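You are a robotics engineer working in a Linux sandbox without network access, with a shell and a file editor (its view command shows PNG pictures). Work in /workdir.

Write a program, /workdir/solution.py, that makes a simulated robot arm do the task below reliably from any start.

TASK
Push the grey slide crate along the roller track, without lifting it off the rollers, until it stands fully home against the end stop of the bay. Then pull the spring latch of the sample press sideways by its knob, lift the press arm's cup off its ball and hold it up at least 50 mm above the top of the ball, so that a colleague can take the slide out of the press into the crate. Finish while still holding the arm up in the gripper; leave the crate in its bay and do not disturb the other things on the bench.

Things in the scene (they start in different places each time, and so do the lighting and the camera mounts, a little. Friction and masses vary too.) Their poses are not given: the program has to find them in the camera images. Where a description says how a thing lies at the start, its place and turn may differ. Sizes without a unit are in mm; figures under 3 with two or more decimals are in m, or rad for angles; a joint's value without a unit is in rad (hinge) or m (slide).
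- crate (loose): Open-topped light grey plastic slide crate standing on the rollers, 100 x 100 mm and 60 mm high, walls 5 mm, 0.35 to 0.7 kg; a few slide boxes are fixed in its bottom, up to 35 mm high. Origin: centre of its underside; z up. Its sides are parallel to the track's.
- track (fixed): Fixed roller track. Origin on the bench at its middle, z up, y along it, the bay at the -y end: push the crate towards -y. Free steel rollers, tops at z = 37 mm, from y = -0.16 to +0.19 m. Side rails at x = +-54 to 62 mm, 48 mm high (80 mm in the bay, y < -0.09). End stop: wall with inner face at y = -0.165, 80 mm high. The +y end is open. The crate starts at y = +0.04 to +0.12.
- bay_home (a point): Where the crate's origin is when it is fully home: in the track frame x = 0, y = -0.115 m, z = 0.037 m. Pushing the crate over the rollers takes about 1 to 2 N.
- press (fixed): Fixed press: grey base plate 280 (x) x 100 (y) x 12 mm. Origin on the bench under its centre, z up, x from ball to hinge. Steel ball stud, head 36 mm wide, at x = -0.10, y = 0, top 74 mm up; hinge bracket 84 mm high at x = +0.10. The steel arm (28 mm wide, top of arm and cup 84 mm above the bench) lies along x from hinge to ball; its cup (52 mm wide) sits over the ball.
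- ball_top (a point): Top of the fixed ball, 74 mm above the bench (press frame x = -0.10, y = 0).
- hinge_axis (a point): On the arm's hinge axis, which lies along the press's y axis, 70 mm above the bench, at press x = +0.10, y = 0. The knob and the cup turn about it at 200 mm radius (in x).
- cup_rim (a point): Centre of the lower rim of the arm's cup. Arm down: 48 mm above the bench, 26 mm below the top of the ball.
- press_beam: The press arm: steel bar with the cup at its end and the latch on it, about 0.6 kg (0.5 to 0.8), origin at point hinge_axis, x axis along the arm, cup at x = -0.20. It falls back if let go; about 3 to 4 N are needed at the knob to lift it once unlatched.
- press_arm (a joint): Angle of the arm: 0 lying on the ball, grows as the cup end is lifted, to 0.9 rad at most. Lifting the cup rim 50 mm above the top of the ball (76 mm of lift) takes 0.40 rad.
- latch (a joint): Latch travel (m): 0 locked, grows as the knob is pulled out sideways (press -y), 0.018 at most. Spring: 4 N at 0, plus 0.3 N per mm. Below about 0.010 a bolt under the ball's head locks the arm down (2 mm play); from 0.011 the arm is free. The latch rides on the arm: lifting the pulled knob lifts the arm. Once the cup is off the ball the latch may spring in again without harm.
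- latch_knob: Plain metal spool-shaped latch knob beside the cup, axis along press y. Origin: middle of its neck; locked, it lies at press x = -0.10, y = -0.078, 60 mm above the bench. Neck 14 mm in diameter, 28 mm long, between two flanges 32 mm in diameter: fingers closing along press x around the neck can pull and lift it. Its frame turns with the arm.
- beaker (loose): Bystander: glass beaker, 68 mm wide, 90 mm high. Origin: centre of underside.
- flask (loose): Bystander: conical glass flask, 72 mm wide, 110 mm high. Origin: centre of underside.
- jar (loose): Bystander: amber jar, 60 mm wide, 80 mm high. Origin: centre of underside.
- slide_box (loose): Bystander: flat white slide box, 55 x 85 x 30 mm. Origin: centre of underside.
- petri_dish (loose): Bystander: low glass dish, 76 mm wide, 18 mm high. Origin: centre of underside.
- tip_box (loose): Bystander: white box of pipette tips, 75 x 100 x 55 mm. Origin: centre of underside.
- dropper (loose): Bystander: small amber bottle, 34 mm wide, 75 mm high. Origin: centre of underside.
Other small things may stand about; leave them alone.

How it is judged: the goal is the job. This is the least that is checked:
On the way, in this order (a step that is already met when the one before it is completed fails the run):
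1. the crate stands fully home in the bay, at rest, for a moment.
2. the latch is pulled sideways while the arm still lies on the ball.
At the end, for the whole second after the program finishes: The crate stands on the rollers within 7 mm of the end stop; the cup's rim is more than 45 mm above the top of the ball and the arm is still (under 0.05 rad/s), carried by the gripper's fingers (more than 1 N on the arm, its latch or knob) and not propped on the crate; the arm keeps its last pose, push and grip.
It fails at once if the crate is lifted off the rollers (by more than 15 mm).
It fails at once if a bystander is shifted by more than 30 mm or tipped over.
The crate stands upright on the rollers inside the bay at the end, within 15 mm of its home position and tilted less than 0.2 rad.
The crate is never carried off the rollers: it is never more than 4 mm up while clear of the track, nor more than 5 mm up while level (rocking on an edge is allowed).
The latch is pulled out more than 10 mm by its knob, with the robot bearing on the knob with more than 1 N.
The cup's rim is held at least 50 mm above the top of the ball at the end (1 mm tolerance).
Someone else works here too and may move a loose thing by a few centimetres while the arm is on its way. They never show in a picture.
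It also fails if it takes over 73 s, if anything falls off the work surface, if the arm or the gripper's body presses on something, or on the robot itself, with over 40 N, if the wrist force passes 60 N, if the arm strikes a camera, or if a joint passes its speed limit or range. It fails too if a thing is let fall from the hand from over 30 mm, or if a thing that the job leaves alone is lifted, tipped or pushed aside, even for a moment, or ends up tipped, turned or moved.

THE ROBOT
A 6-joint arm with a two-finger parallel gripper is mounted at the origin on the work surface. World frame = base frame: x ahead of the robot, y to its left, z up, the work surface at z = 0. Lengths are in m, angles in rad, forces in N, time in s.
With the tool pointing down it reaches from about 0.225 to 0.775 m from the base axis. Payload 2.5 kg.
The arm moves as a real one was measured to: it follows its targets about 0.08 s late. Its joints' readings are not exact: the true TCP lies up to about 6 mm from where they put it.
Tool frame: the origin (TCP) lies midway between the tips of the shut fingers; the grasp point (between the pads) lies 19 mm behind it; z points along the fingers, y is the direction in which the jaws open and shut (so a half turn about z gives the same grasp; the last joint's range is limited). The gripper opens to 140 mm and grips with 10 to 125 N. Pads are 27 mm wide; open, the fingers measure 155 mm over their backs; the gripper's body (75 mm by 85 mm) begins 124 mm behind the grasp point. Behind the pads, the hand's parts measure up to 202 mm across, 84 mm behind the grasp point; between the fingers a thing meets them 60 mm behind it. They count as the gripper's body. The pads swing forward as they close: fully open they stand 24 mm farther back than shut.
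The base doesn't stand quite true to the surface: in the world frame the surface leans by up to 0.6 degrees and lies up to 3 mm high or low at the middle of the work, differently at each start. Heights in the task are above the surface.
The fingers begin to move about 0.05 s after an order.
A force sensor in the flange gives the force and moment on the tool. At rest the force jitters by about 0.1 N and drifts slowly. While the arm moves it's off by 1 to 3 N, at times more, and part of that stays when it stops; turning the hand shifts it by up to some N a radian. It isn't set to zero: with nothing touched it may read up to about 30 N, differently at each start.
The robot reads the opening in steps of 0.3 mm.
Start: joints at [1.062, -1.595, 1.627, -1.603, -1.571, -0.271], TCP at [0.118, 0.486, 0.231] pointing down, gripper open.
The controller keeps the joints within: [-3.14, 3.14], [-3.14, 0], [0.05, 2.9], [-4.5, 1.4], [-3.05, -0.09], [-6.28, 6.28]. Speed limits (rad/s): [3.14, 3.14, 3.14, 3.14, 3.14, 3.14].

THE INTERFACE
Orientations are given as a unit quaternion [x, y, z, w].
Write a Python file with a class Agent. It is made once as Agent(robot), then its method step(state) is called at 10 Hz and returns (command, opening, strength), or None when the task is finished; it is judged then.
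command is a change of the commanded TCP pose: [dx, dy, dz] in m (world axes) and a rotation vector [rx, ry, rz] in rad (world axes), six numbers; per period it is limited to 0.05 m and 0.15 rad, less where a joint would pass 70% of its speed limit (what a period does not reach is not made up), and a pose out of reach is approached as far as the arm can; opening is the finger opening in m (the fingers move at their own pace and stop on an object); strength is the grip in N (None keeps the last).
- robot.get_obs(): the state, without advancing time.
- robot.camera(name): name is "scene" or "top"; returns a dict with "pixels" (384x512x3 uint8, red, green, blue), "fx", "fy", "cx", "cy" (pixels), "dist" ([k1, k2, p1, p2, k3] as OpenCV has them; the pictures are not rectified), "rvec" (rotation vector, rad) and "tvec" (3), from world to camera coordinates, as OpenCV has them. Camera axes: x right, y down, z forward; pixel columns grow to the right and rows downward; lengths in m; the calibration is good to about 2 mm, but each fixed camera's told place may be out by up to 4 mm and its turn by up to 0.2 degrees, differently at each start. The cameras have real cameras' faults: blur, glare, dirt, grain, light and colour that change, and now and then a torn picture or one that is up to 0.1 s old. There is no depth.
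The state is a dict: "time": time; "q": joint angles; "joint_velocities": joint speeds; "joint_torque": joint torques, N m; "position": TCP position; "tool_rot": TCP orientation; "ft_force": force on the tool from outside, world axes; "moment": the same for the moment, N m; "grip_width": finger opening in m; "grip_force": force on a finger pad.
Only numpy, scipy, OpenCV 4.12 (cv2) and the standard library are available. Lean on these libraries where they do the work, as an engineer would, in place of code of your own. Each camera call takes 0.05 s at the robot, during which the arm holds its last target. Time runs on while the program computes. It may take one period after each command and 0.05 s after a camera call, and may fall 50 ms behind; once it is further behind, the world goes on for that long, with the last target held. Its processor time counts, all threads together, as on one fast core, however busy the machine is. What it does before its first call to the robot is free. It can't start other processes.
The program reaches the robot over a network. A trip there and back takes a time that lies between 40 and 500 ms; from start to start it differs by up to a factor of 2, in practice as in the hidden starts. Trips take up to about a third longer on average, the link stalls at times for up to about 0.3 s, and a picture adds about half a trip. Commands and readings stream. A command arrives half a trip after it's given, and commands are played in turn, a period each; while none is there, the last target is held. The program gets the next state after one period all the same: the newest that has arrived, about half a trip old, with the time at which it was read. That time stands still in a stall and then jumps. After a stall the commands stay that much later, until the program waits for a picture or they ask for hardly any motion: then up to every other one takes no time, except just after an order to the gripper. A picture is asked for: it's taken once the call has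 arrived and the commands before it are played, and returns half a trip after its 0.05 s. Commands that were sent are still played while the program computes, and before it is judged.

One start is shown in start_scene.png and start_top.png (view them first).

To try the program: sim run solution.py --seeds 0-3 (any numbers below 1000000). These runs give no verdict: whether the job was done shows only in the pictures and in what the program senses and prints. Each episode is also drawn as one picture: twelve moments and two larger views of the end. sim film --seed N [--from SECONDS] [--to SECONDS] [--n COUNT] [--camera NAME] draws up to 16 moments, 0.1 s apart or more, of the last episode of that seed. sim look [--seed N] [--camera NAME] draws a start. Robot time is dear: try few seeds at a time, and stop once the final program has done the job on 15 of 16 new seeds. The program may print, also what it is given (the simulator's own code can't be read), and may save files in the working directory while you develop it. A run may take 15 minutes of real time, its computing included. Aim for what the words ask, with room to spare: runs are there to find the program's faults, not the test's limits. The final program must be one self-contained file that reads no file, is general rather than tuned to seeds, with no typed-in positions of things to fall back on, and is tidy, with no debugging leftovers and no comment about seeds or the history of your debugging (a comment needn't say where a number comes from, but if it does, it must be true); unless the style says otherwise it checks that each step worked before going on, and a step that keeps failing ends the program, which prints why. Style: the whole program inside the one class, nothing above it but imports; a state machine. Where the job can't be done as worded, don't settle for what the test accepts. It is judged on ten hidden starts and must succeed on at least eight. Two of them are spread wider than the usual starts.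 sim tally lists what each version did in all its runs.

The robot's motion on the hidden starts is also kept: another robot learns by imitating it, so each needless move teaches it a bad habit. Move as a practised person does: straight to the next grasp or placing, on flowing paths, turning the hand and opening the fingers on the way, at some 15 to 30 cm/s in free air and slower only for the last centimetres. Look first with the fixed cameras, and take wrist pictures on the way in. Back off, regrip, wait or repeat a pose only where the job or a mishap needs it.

View /workdir/start_scene.png

View /workdir/start_top.png

```bash
cd /workdir; ls -la; sim --help; sim run --help; sim look --help; nproc; python3 -c "import cv2,scipy,sys;print(cv2.__version__,scipy.__version__,sys.version)"; python3 -c "import matplotlib"
```

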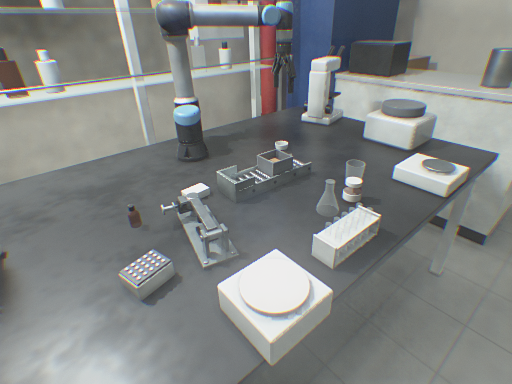

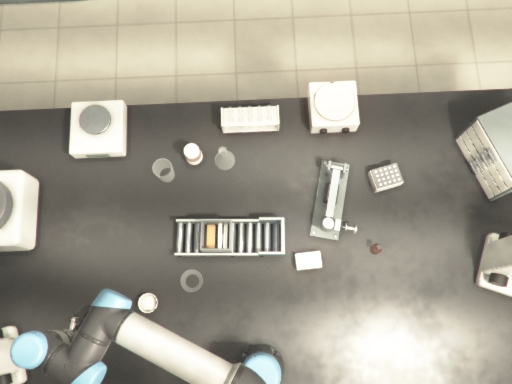

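```text
total 508
drwxr-xr-x  3 agent agent   4096 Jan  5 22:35 .
drwxr-xr-x 23 root  root    4096 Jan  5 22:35 ..
drwxr-xr-x  2 agent agent   4096 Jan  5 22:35 pics
-rw-r--r--  1 agent agent 275180 Jan  1  1970 start_scene.png
-rw-r--r--  1 agent agent 225492 Jan  1  1970 start_top.png
usage: sim [-h] {run,look,film,tally} ...

positional arguments:
  {run,look,film,tally}

options:
  -h, --help            show this help message and exit
usage: sim run [-h] [--seeds SEEDS] [--film] program

positional arguments:
  program

options:
  -h, --help     show this help message and exit
  --seeds SEEDS
  --film
usage: sim look [-h] [--seed SEED] [--camera CAMERA]

options:
  -h, --help       show this help message and exit
  --seed SEED
  --camera CAMERA
4
4.12.0 1.16.1 3.13.15 (main, Aug  5 2026, 12:25:43) [GCC 15.3.0]
Traceback (most recent call last):
  File "<string>", line 1, in <module>
    import matplotlib
ModuleNotFoundError: No module named 'matplotlib'
```

```bash
cd /workdir; mkdir -p data; cat > cap.py <<'E'
import pickle, time, os, numpy as np
class Agent:
    def __init__(s, robot): s.r=robot
    def step(s, st):
        out={'state':st,'top':[],'scene':[]}
        for i in range(2):
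            for n in ('top','scene'):
                out[n].append(s.r.camera(n)); print(n, s.r.get_obs()['time'])
        print(st)
        print({k:v for k,v in out['top'][0].items() if k!='pixels'})
        print({k:v for k,v in out['scene'][0].items() if k!='pixels'})
        name='/workdir/data/c_%d.pkl'%(abs(hash(tuple(np.ravel(out['top'][0]['tvec']))))%10**8)
        print(name)
        pickle.dump(out,open(name,'wb'))
        return None
E
time sim run cap.py --seeds 0-3; sim look --seed 5; ls pics data
```

```text
seed 0: ran (1.82 s)
  peaks (forces smoothed over 0.04 s; joint_speed as a share of its limit): {'wrist_N': 0.02, 'joint_speed': 0.0}
  printed:
    top 0.1
    scene 0.2333
    top 0.3583
    scene 0.4917
    {'time': 0.0, 'q': array([ 1.061688, -1.594512,  1.627236, -1.603488, -1.5708  , -0.271344]), 'joint_velocities': array([ 2.35213723e-04, -2.10356298e-04, -6.59860215e-04, -6.72684893e-04,
           -5.64228085e-04,  1.03271277e-05]), 'joint_torque': array([ 4.59847234e-02, -2.26707894e+01, -2.36630496e+01, -2.65633991e+00,
           -2.03012161e-02,  1.85914313e-02]), 'position': array([0.11777547, 0.48592207, 0.23118574]), 'tool_rot': array([ 7.85980419e-01,  6.18251389e-01, -1.42106590e-05,  7.91742989e-06]), 'ft_force': array([  8.97040722,  16.8856811 , -28.26084102]), 'moment': array([ 0.44881236, -0.54445123, -0.18232979]), 'grip_force': 0.0, 'grip_width': 0.140112}
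    {'fx': 486.82666666666665, 'fy': 486.82666666666665, 'cx': 260.5133333333333, 'cy': 204.3, 'dist': array([-0.0007,  0.    ,  0.    ,  0.    ,  0.    ]), 'rvec': array([ 2.07928137, -2.11846652,  0.23292865]), 'tvec': array([-0.03425038,  0.52641384,  1.57462234])}
    {'fx': 293.08000000000004, 'fy': 293.168, 'cx': 257.48400000000004, 'cy': 186.324, 'dist': array([-0.0326 ,  0.03686, -0.00016, -0.00024, -0.01284]), 'rvec': array([ 1.9476771 ,  0.88628788, -0.50040487]), 'tvec': array([-0.31583086, -0.14668344,  1.3882384 ])}
    /workdir/data/c_60308513.pkl
seed 1: ran (2.01 s)
  peaks (forces smoothed over 0.04 s; joint_speed as a share of its limit): {'wrist_N': 0.04, 'joint_speed': 0.0}
  printed:
    top 0.125
    scene 0.3167
    top 0.4917
    scene 0.6667
    {'time': 0.0, 'q': array([ 1.0617  , -1.594488,  1.6272  , -1.603512, -1.5708  , -0.271284]), 'joint_velocities': array([ 0.00052046,  0.00028859, -0.00063925,  0.00012705,  0.00129119,
            0.00020359]), 'joint_torque': array([-1.90023438e-01, -2.23328846e+01, -2.36643857e+01, -2.66773941e+00,
            2.27086734e-02,  4.31207563e-02]), 'position': array([0.11778072, 0.48594333, 0.23119428]), 'tool_rot': array([7.85995257e-01, 6.18232525e-01, 2.40212309e-06, 9.87938523e-07]), 'ft_force': array([  2.4163579 , -16.35103752,  -7.2942777 ]), 'moment': array([-0.18544616,  0.05343799, -0.17368943]), 'grip_force': 0.0, 'grip_width': 0.140112}
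    {'fx': 486.82666666666665, 'fy': 486.82666666666665, 'cx': 260.5133333333333, 'cy': 204.3, 'dist': array([-0.0007,  0.    ,  0.    ,  0.    ,  0.    ]), 'rvec': array([ 2.06512784, -2.13707772,  0.23167556]), 'tvec': array([-0.01163403,  0.52515929,  1.59871271])}
    {'fx': 293.08000000000004, 'fy': 293.168, 'cx': 257.48400000000004, 'cy': 186.324, 'dist': array([-0.0326 ,  0.03686, -0.00016, -0.00024, -0.01284]), 'rvec': array([ 1.91874523,  0.84617655, -0.50734712]), 'tvec': array([-0.32989684, -0.12834263,  1.3838169 ])}
    /workdir/data/c_2202586.pkl
seed 2: ran (1.77 s)
  peaks (forces smoothed over 0.04 s; joint_speed as a share of its limit): {'wrist_N': 0.02, 'joint_speed': 0.0}
  printed:
    top 0.1
    scene 0.225
    top 0.3417
    scene 0.4583
    {'time': 0.0, 'q': array([ 1.061736, -1.594488,  1.627212, -1.6035  , -1.570812, -0.271272]), 'joint_velocities': array([-0.00057822, -0.00035215,  0.00029132,  0.00072583,  0.00020404,
           -0.00031091]), 'joint_torque': array([ 1.04414776e-01, -2.28637276e+01, -2.36588402e+01, -2.65348797e+00,
           -1.43616673e-02, -3.33644757e-02]), 'position': array([0.11776273, 0.48593822, 0.23118718]), 'tool_rot': array([ 7.85987838e-01,  6.18241957e-01, -6.36260649e-06,  1.11455922e-05]), 'ft_force': array([ -0.67387193,  -6.02240259, -24.32013311]), 'moment': array([ 0.17584783,  0.34521811, -0.0896493 ]), 'grip_force': 0.0, 'grip_width': 0.140112}
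    {'fx': 486.82666666666665, 'fy': 486.82666666666665, 'cx': 260.5133333333333, 'cy': 204.3, 'dist': array([-0.0007,  0.    ,  0.    ,  0.    ,  0.    ]), 'rvec': array([ 2.03176089, -2.16718551,  0.247718  ]), 'tvec': array([-0.00860003,  0.5305401 ,  1.59516043])}
    {'fx': 293.08000000000004, 'fy': 293.168, 'cx': 257.48400000000004, 'cy': 186.324, 'dist': array([-0.0326 ,  0.03686, -0.00016, -0.00024, -0.01284]), 'rvec': array([ 1.95093868,  0.88237546, -0.52903472]), 'tvec': array([-0.30791894, -0.15617457,  1.3970587 ])}
    /workdir/data/c_83345763.pkl
seed 3: ran (1.77 s)
  peaks (forces smoothed over 0.04 s; joint_speed as a share of its limit): {'wrist_N': 0.03, 'joint_speed': 0.0}
  printed:
    top 0.0917
    scene 0.2167
    top 0.3333
    scene 0.4583
    {'time': 0.0, 'q': array([ 1.061712, -1.594488,  1.6272  , -1.6035  , -1.570764, -0.271296]), 'joint_velocities': array([-4.95350605e-04,  3.98446663e-04,  4.44174597e-05,  1.00166679e-04,
           -2.11324526e-04, -3.35826515e-04]), 'joint_torque': array([ 2.78600360e-01, -2.29508388e+01, -2.36672597e+01, -2.60051766e+00,
            2.48890782e-02, -6.65300771e-03]), 'position': array([0.11776207, 0.48594717, 0.23119308]), 'tool_rot': array([ 7.85987838e-01,  6.18241957e-01, -1.00653789e-05, -1.33145576e-05]), 'ft_force': array([8.04718386, 0.15110698, 1.10985097]), 'moment': array([ 0.00612343, -0.10708181, -0.05471826]), 'grip_force': 0.0, 'grip_width': 0.140112}
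    {'fx': 486.82666666666665, 'fy': 486.82666666666665, 'cx': 260.5133333333333, 'cy': 204.3, 'dist': array([-0.0007,  0.    ,  0.    ,  0.    ,  0.    ]), 'rvec': array([ 2.1770947 , -2.0309113 ,  0.22718834]), 'tvec': array([-0.05291579,  0.50383115,  1.59950523])}
    {'fx': 293.08000000000004, 'fy': 293.168, 'cx': 257.48400000000004, 'cy': 186.324, 'dist': array([-0.0326 ,  0.03686, -0.00016, -0.00024, -0.01284]), 'rvec': array([ 1.95116116,  0.88999424, -0.50433444]), 'tvec': array([-0.31045964, -0.16672198,  1.39894256])}
    /workdir/data/c_19546969.pkl
4 run
picture: /workdir/pics/look_1.png
data:
c_19546969.pkl
c_2202586.pkl
c_60308513.pkl
c_83345763.pkl

pics:
look_1.png

real	0m4.087s
user	0m0.022s
sys	0m0.000s
```

```bash
cd /workdir; mv data/c_60308513.pkl data/s0.pkl; mv data/c_2202586.pkl data/s1.pkl; mv data/c_83345763.pkl data/s2.pkl; mv data/c_19546969.pkl data/s3.pkl
cat > v.py <<'E'
import pickle,cv2,numpy as np
T=[];S=[]
for i in range(4):
    d=pickle.load(open(f'data/s{i}.pkl','rb'))
    T.append(cv2.resize(d['top'][0]['pixels'][120:320,110:420,::-1],None,fx=3,fy=3,interpolation=cv2.INTER_CUBIC))
    S.append(cv2.resize(d['scene'][0]['pixels'][100:300,100:410,::-1],None,fx=3,fy=3,interpolation=cv2.INTER_CUBIC))
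    for n in('top','scene'):
        c=d[n][0];R=cv2.Rodrigues(c['rvec'])[0];print(n,-R.T@c['tvec'])
for n,A in(('t',T),('s',S)): cv2.imwrite(f'pics/{n}.png',np.vstack([np.hstack(A[:2]),np.hstack(A[2:])]))
E
python3 v.py
```

View /workdir/pics/t.png

View /workdir/pics/s.png

View /workdir/pics/look_1.png

```text
top [ 0.1583625  -0.04979011  1.65232031]
scene [ 1.16242837 -0.60506599  0.57543587]
top [ 0.1569088  -0.02985828  1.67520091]
scene [ 1.16869542 -0.62355864  0.53439555]
top [ 0.14977257 -0.0244846   1.67423183]
scene [ 1.18128391 -0.60120822  0.56044141]
top [ 0.14936564 -0.03460608  1.67079478]
scene [ 1.1752326  -0.61482941  0.56748112]
```

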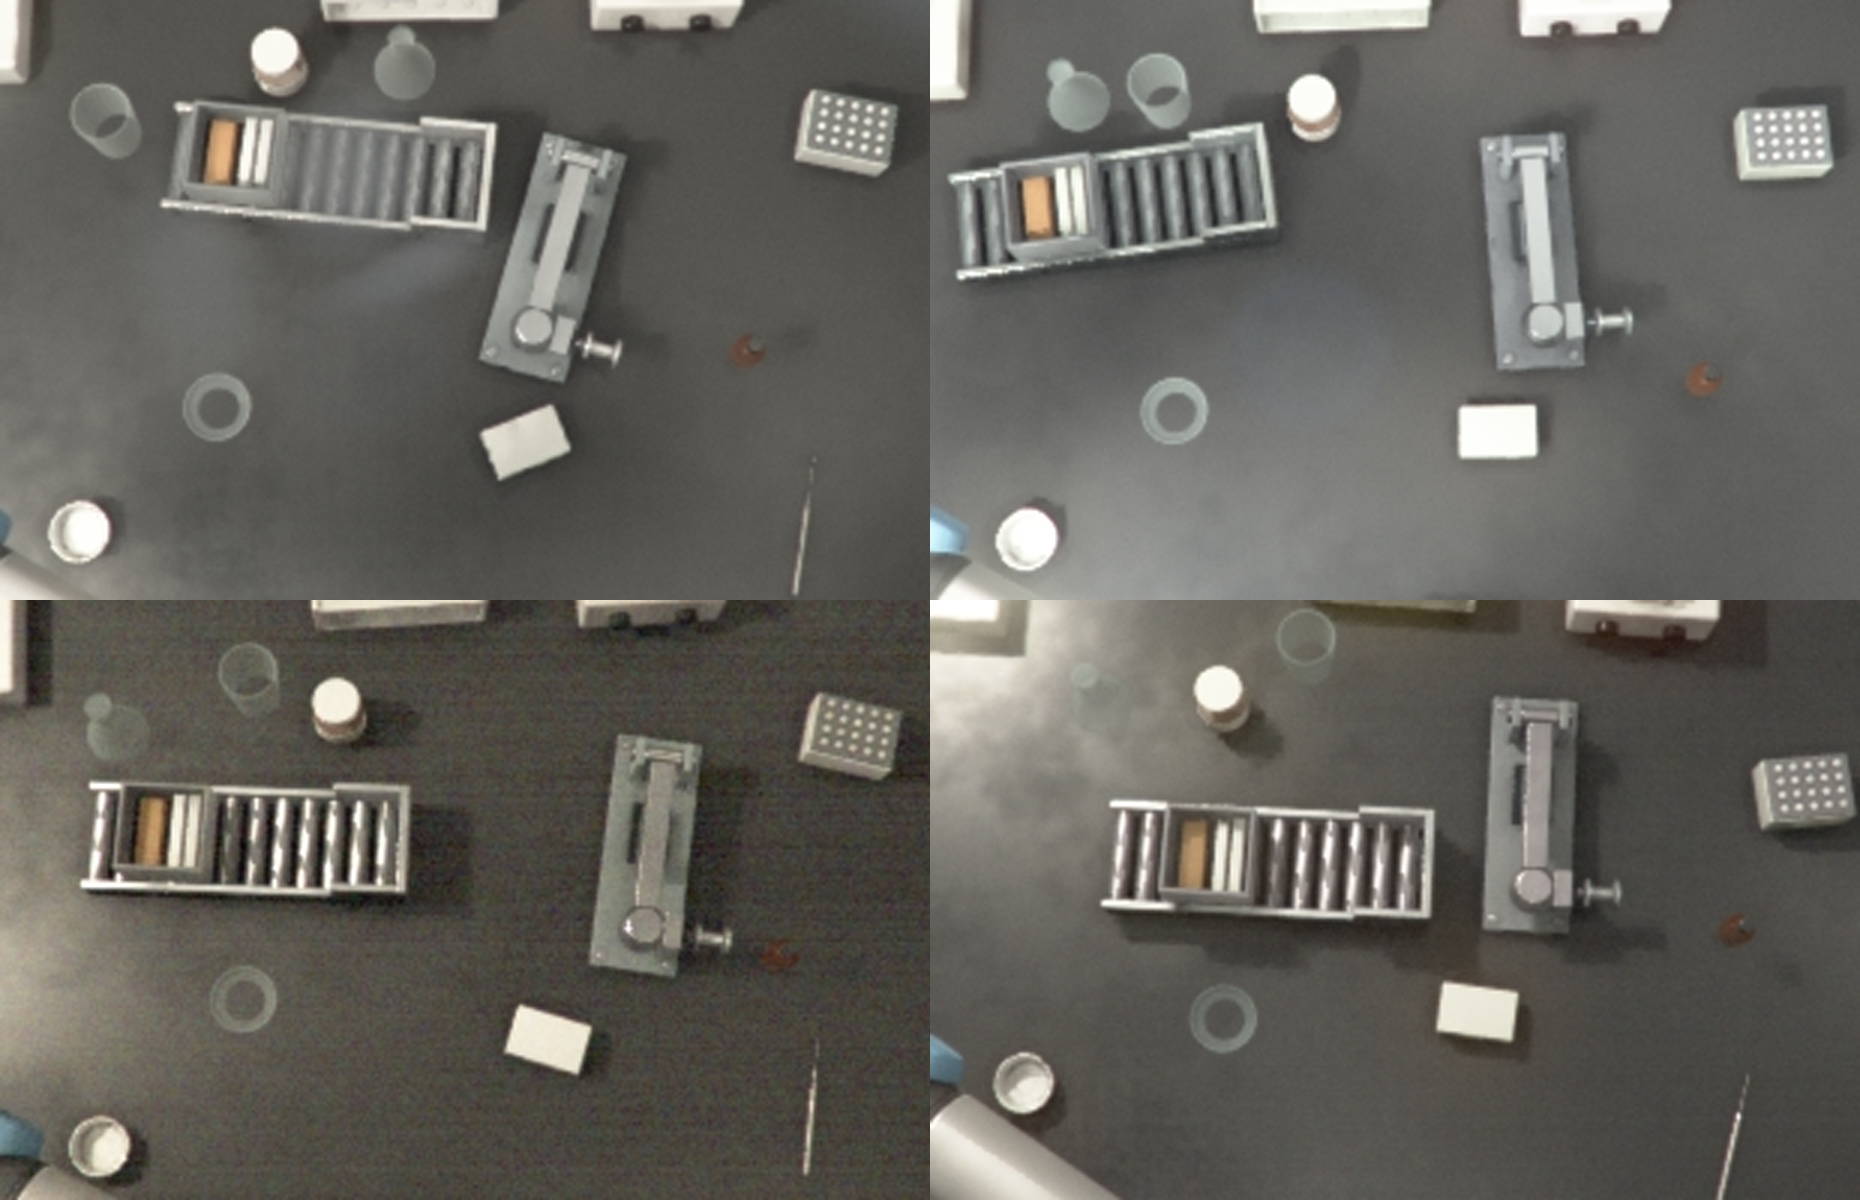

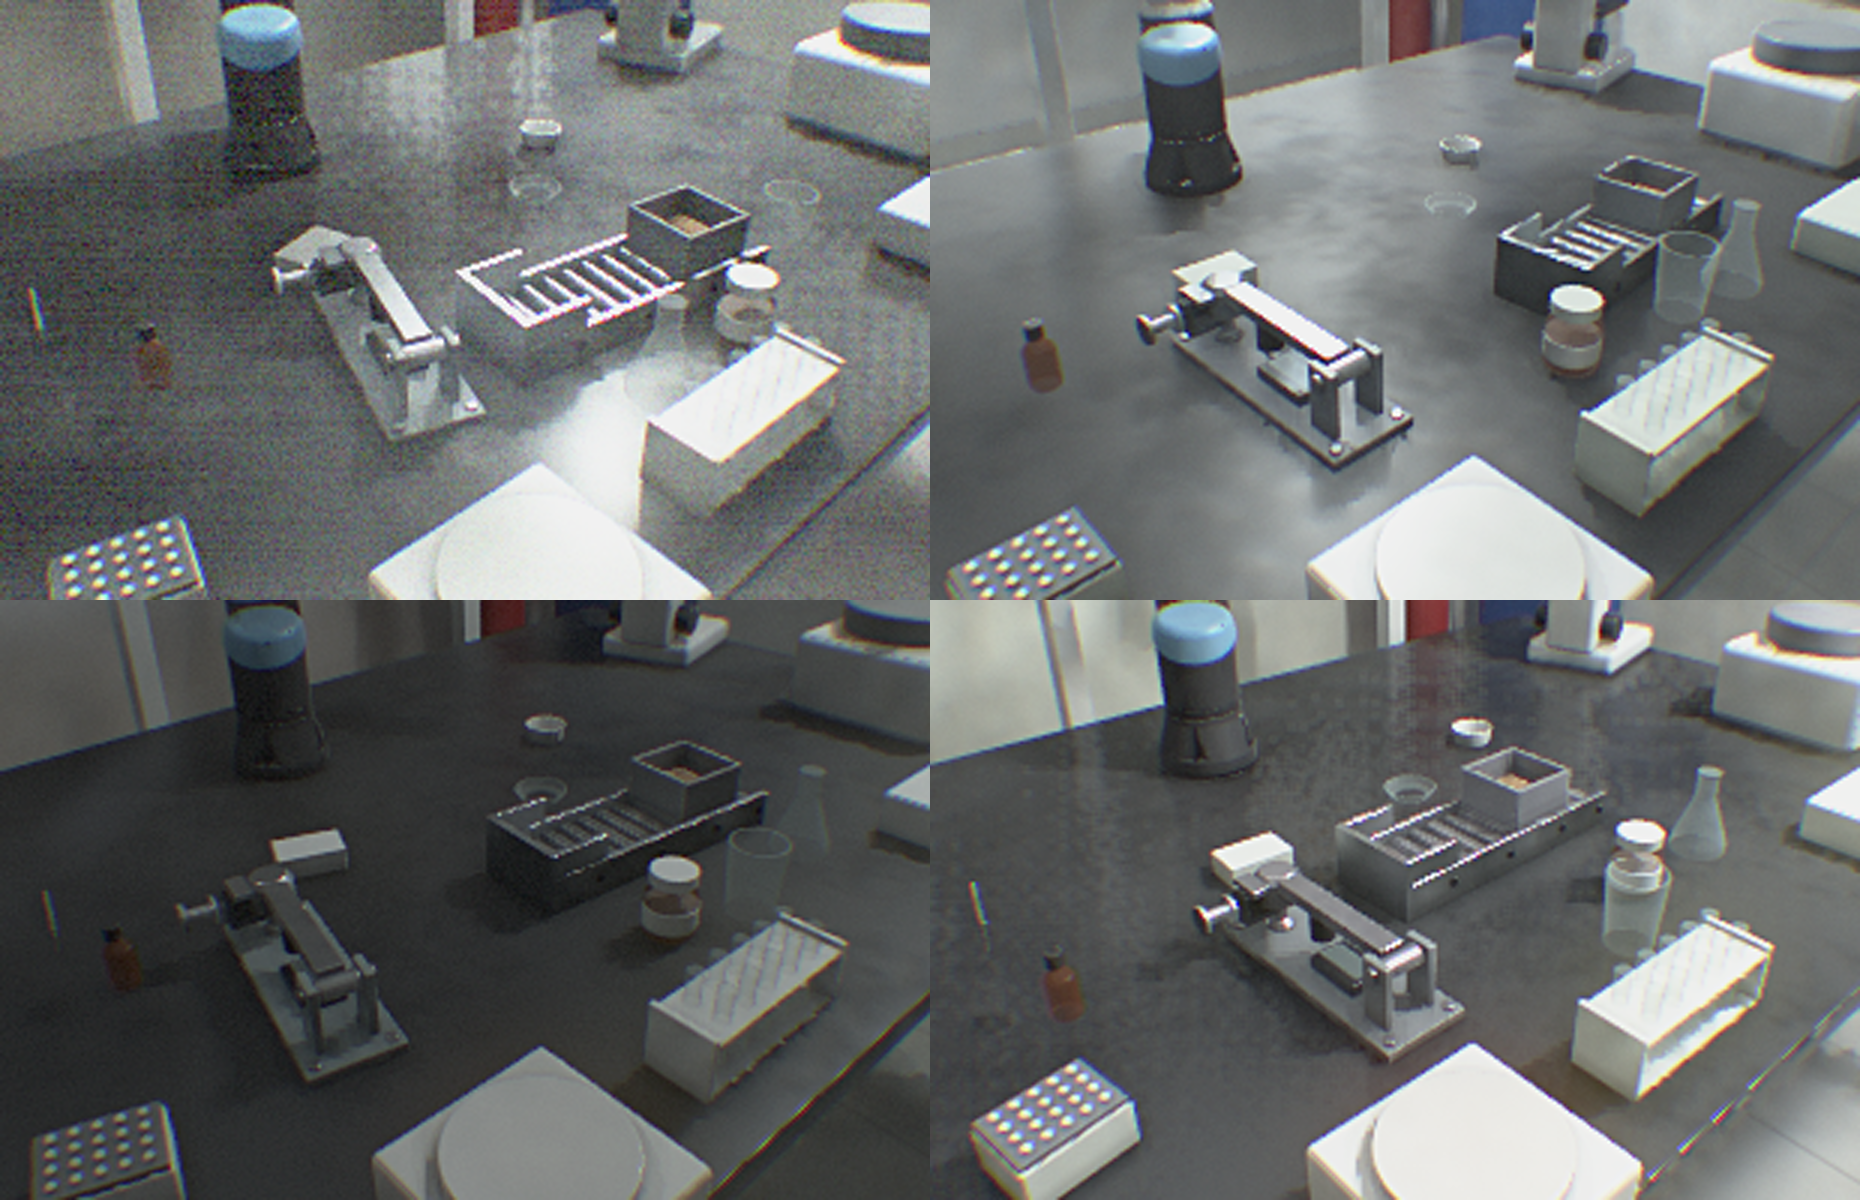

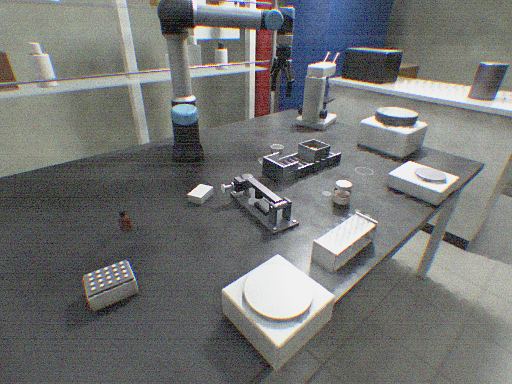

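```bash
cd /workdir; cat > cap.py <<'E'
import pickle, numpy as np
class Agent:
    def __init__(s, robot): s.r=robot
    def step(s, st):
        out={'state':st,'top':[s.r.camera('top')],'scene':[s.r.camera('scene')]}
        name='/workdir/data/c_%d.pkl'%(abs(hash(tuple(np.ravel(out['top'][0]['tvec']))))%10**8)
        print(name, s.r.get_obs()['time'])
        pickle.dump(out,open(name,'wb'))
        return None
E
sim run cap.py --seeds 4-13 > o.txt; grep pkl o.txt; i=4; for f in $(grep -o '/workdir/data/c_[0-9]*.pkl' o.txt); do mv $f data/s$i.pkl; i=$((i+1)); done
cat > v.py <<'E'
import pickle,cv2,numpy as np
T=[]
for i in range(2,14):
    c=pickle.load(open(f'data/s{i}.pkl','rb'))['top'][0]
    X,Y=np.meshgrid(np.arange(.8,.2,-.0016),np.arange(.52,-.48,-.0016),indexing='ij')
    uv=cv2.projectPoints(np.c_[X.ravel(),Y.ravel(),0*X.ravel()+.06],c['rvec'],c['tvec'],np.array([[c['fx'],0,c['cx']],[0,c['fy'],c['cy']],[0,0,1]]),c['dist'])[0].reshape(*X.shape,2).astype('f4')
    T.append(cv2.remap(c['pixels'][:,:,::-1].copy(),uv,None,cv2.INTER_CUBIC))
cv2.imwrite('pics/t.png',np.vstack([np.hstack(T[i:i+3]) for i in range(0,12,3)]))
E
python3 v.py
```

View /workdir/pics/t.png

```text
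    /workdir/data/c_6527799.pkl 0.2833
    /workdir/data/c_81624149.pkl 0.25
    /workdir/data/c_37887716.pkl 0.2667
    /workdir/data/c_25377381.pkl 0.2417
    /workdir/data/c_5868970.pkl 0.2583
    /workdir/data/c_81248698.pkl 0.3083
    /workdir/data/c_65083029.pkl 0.2583
    /workdir/data/c_60620881.pkl 0.225
    /workdir/data/c_20646123.pkl 0.2083
    /workdir/data/c_90364770.pkl 0.275
```

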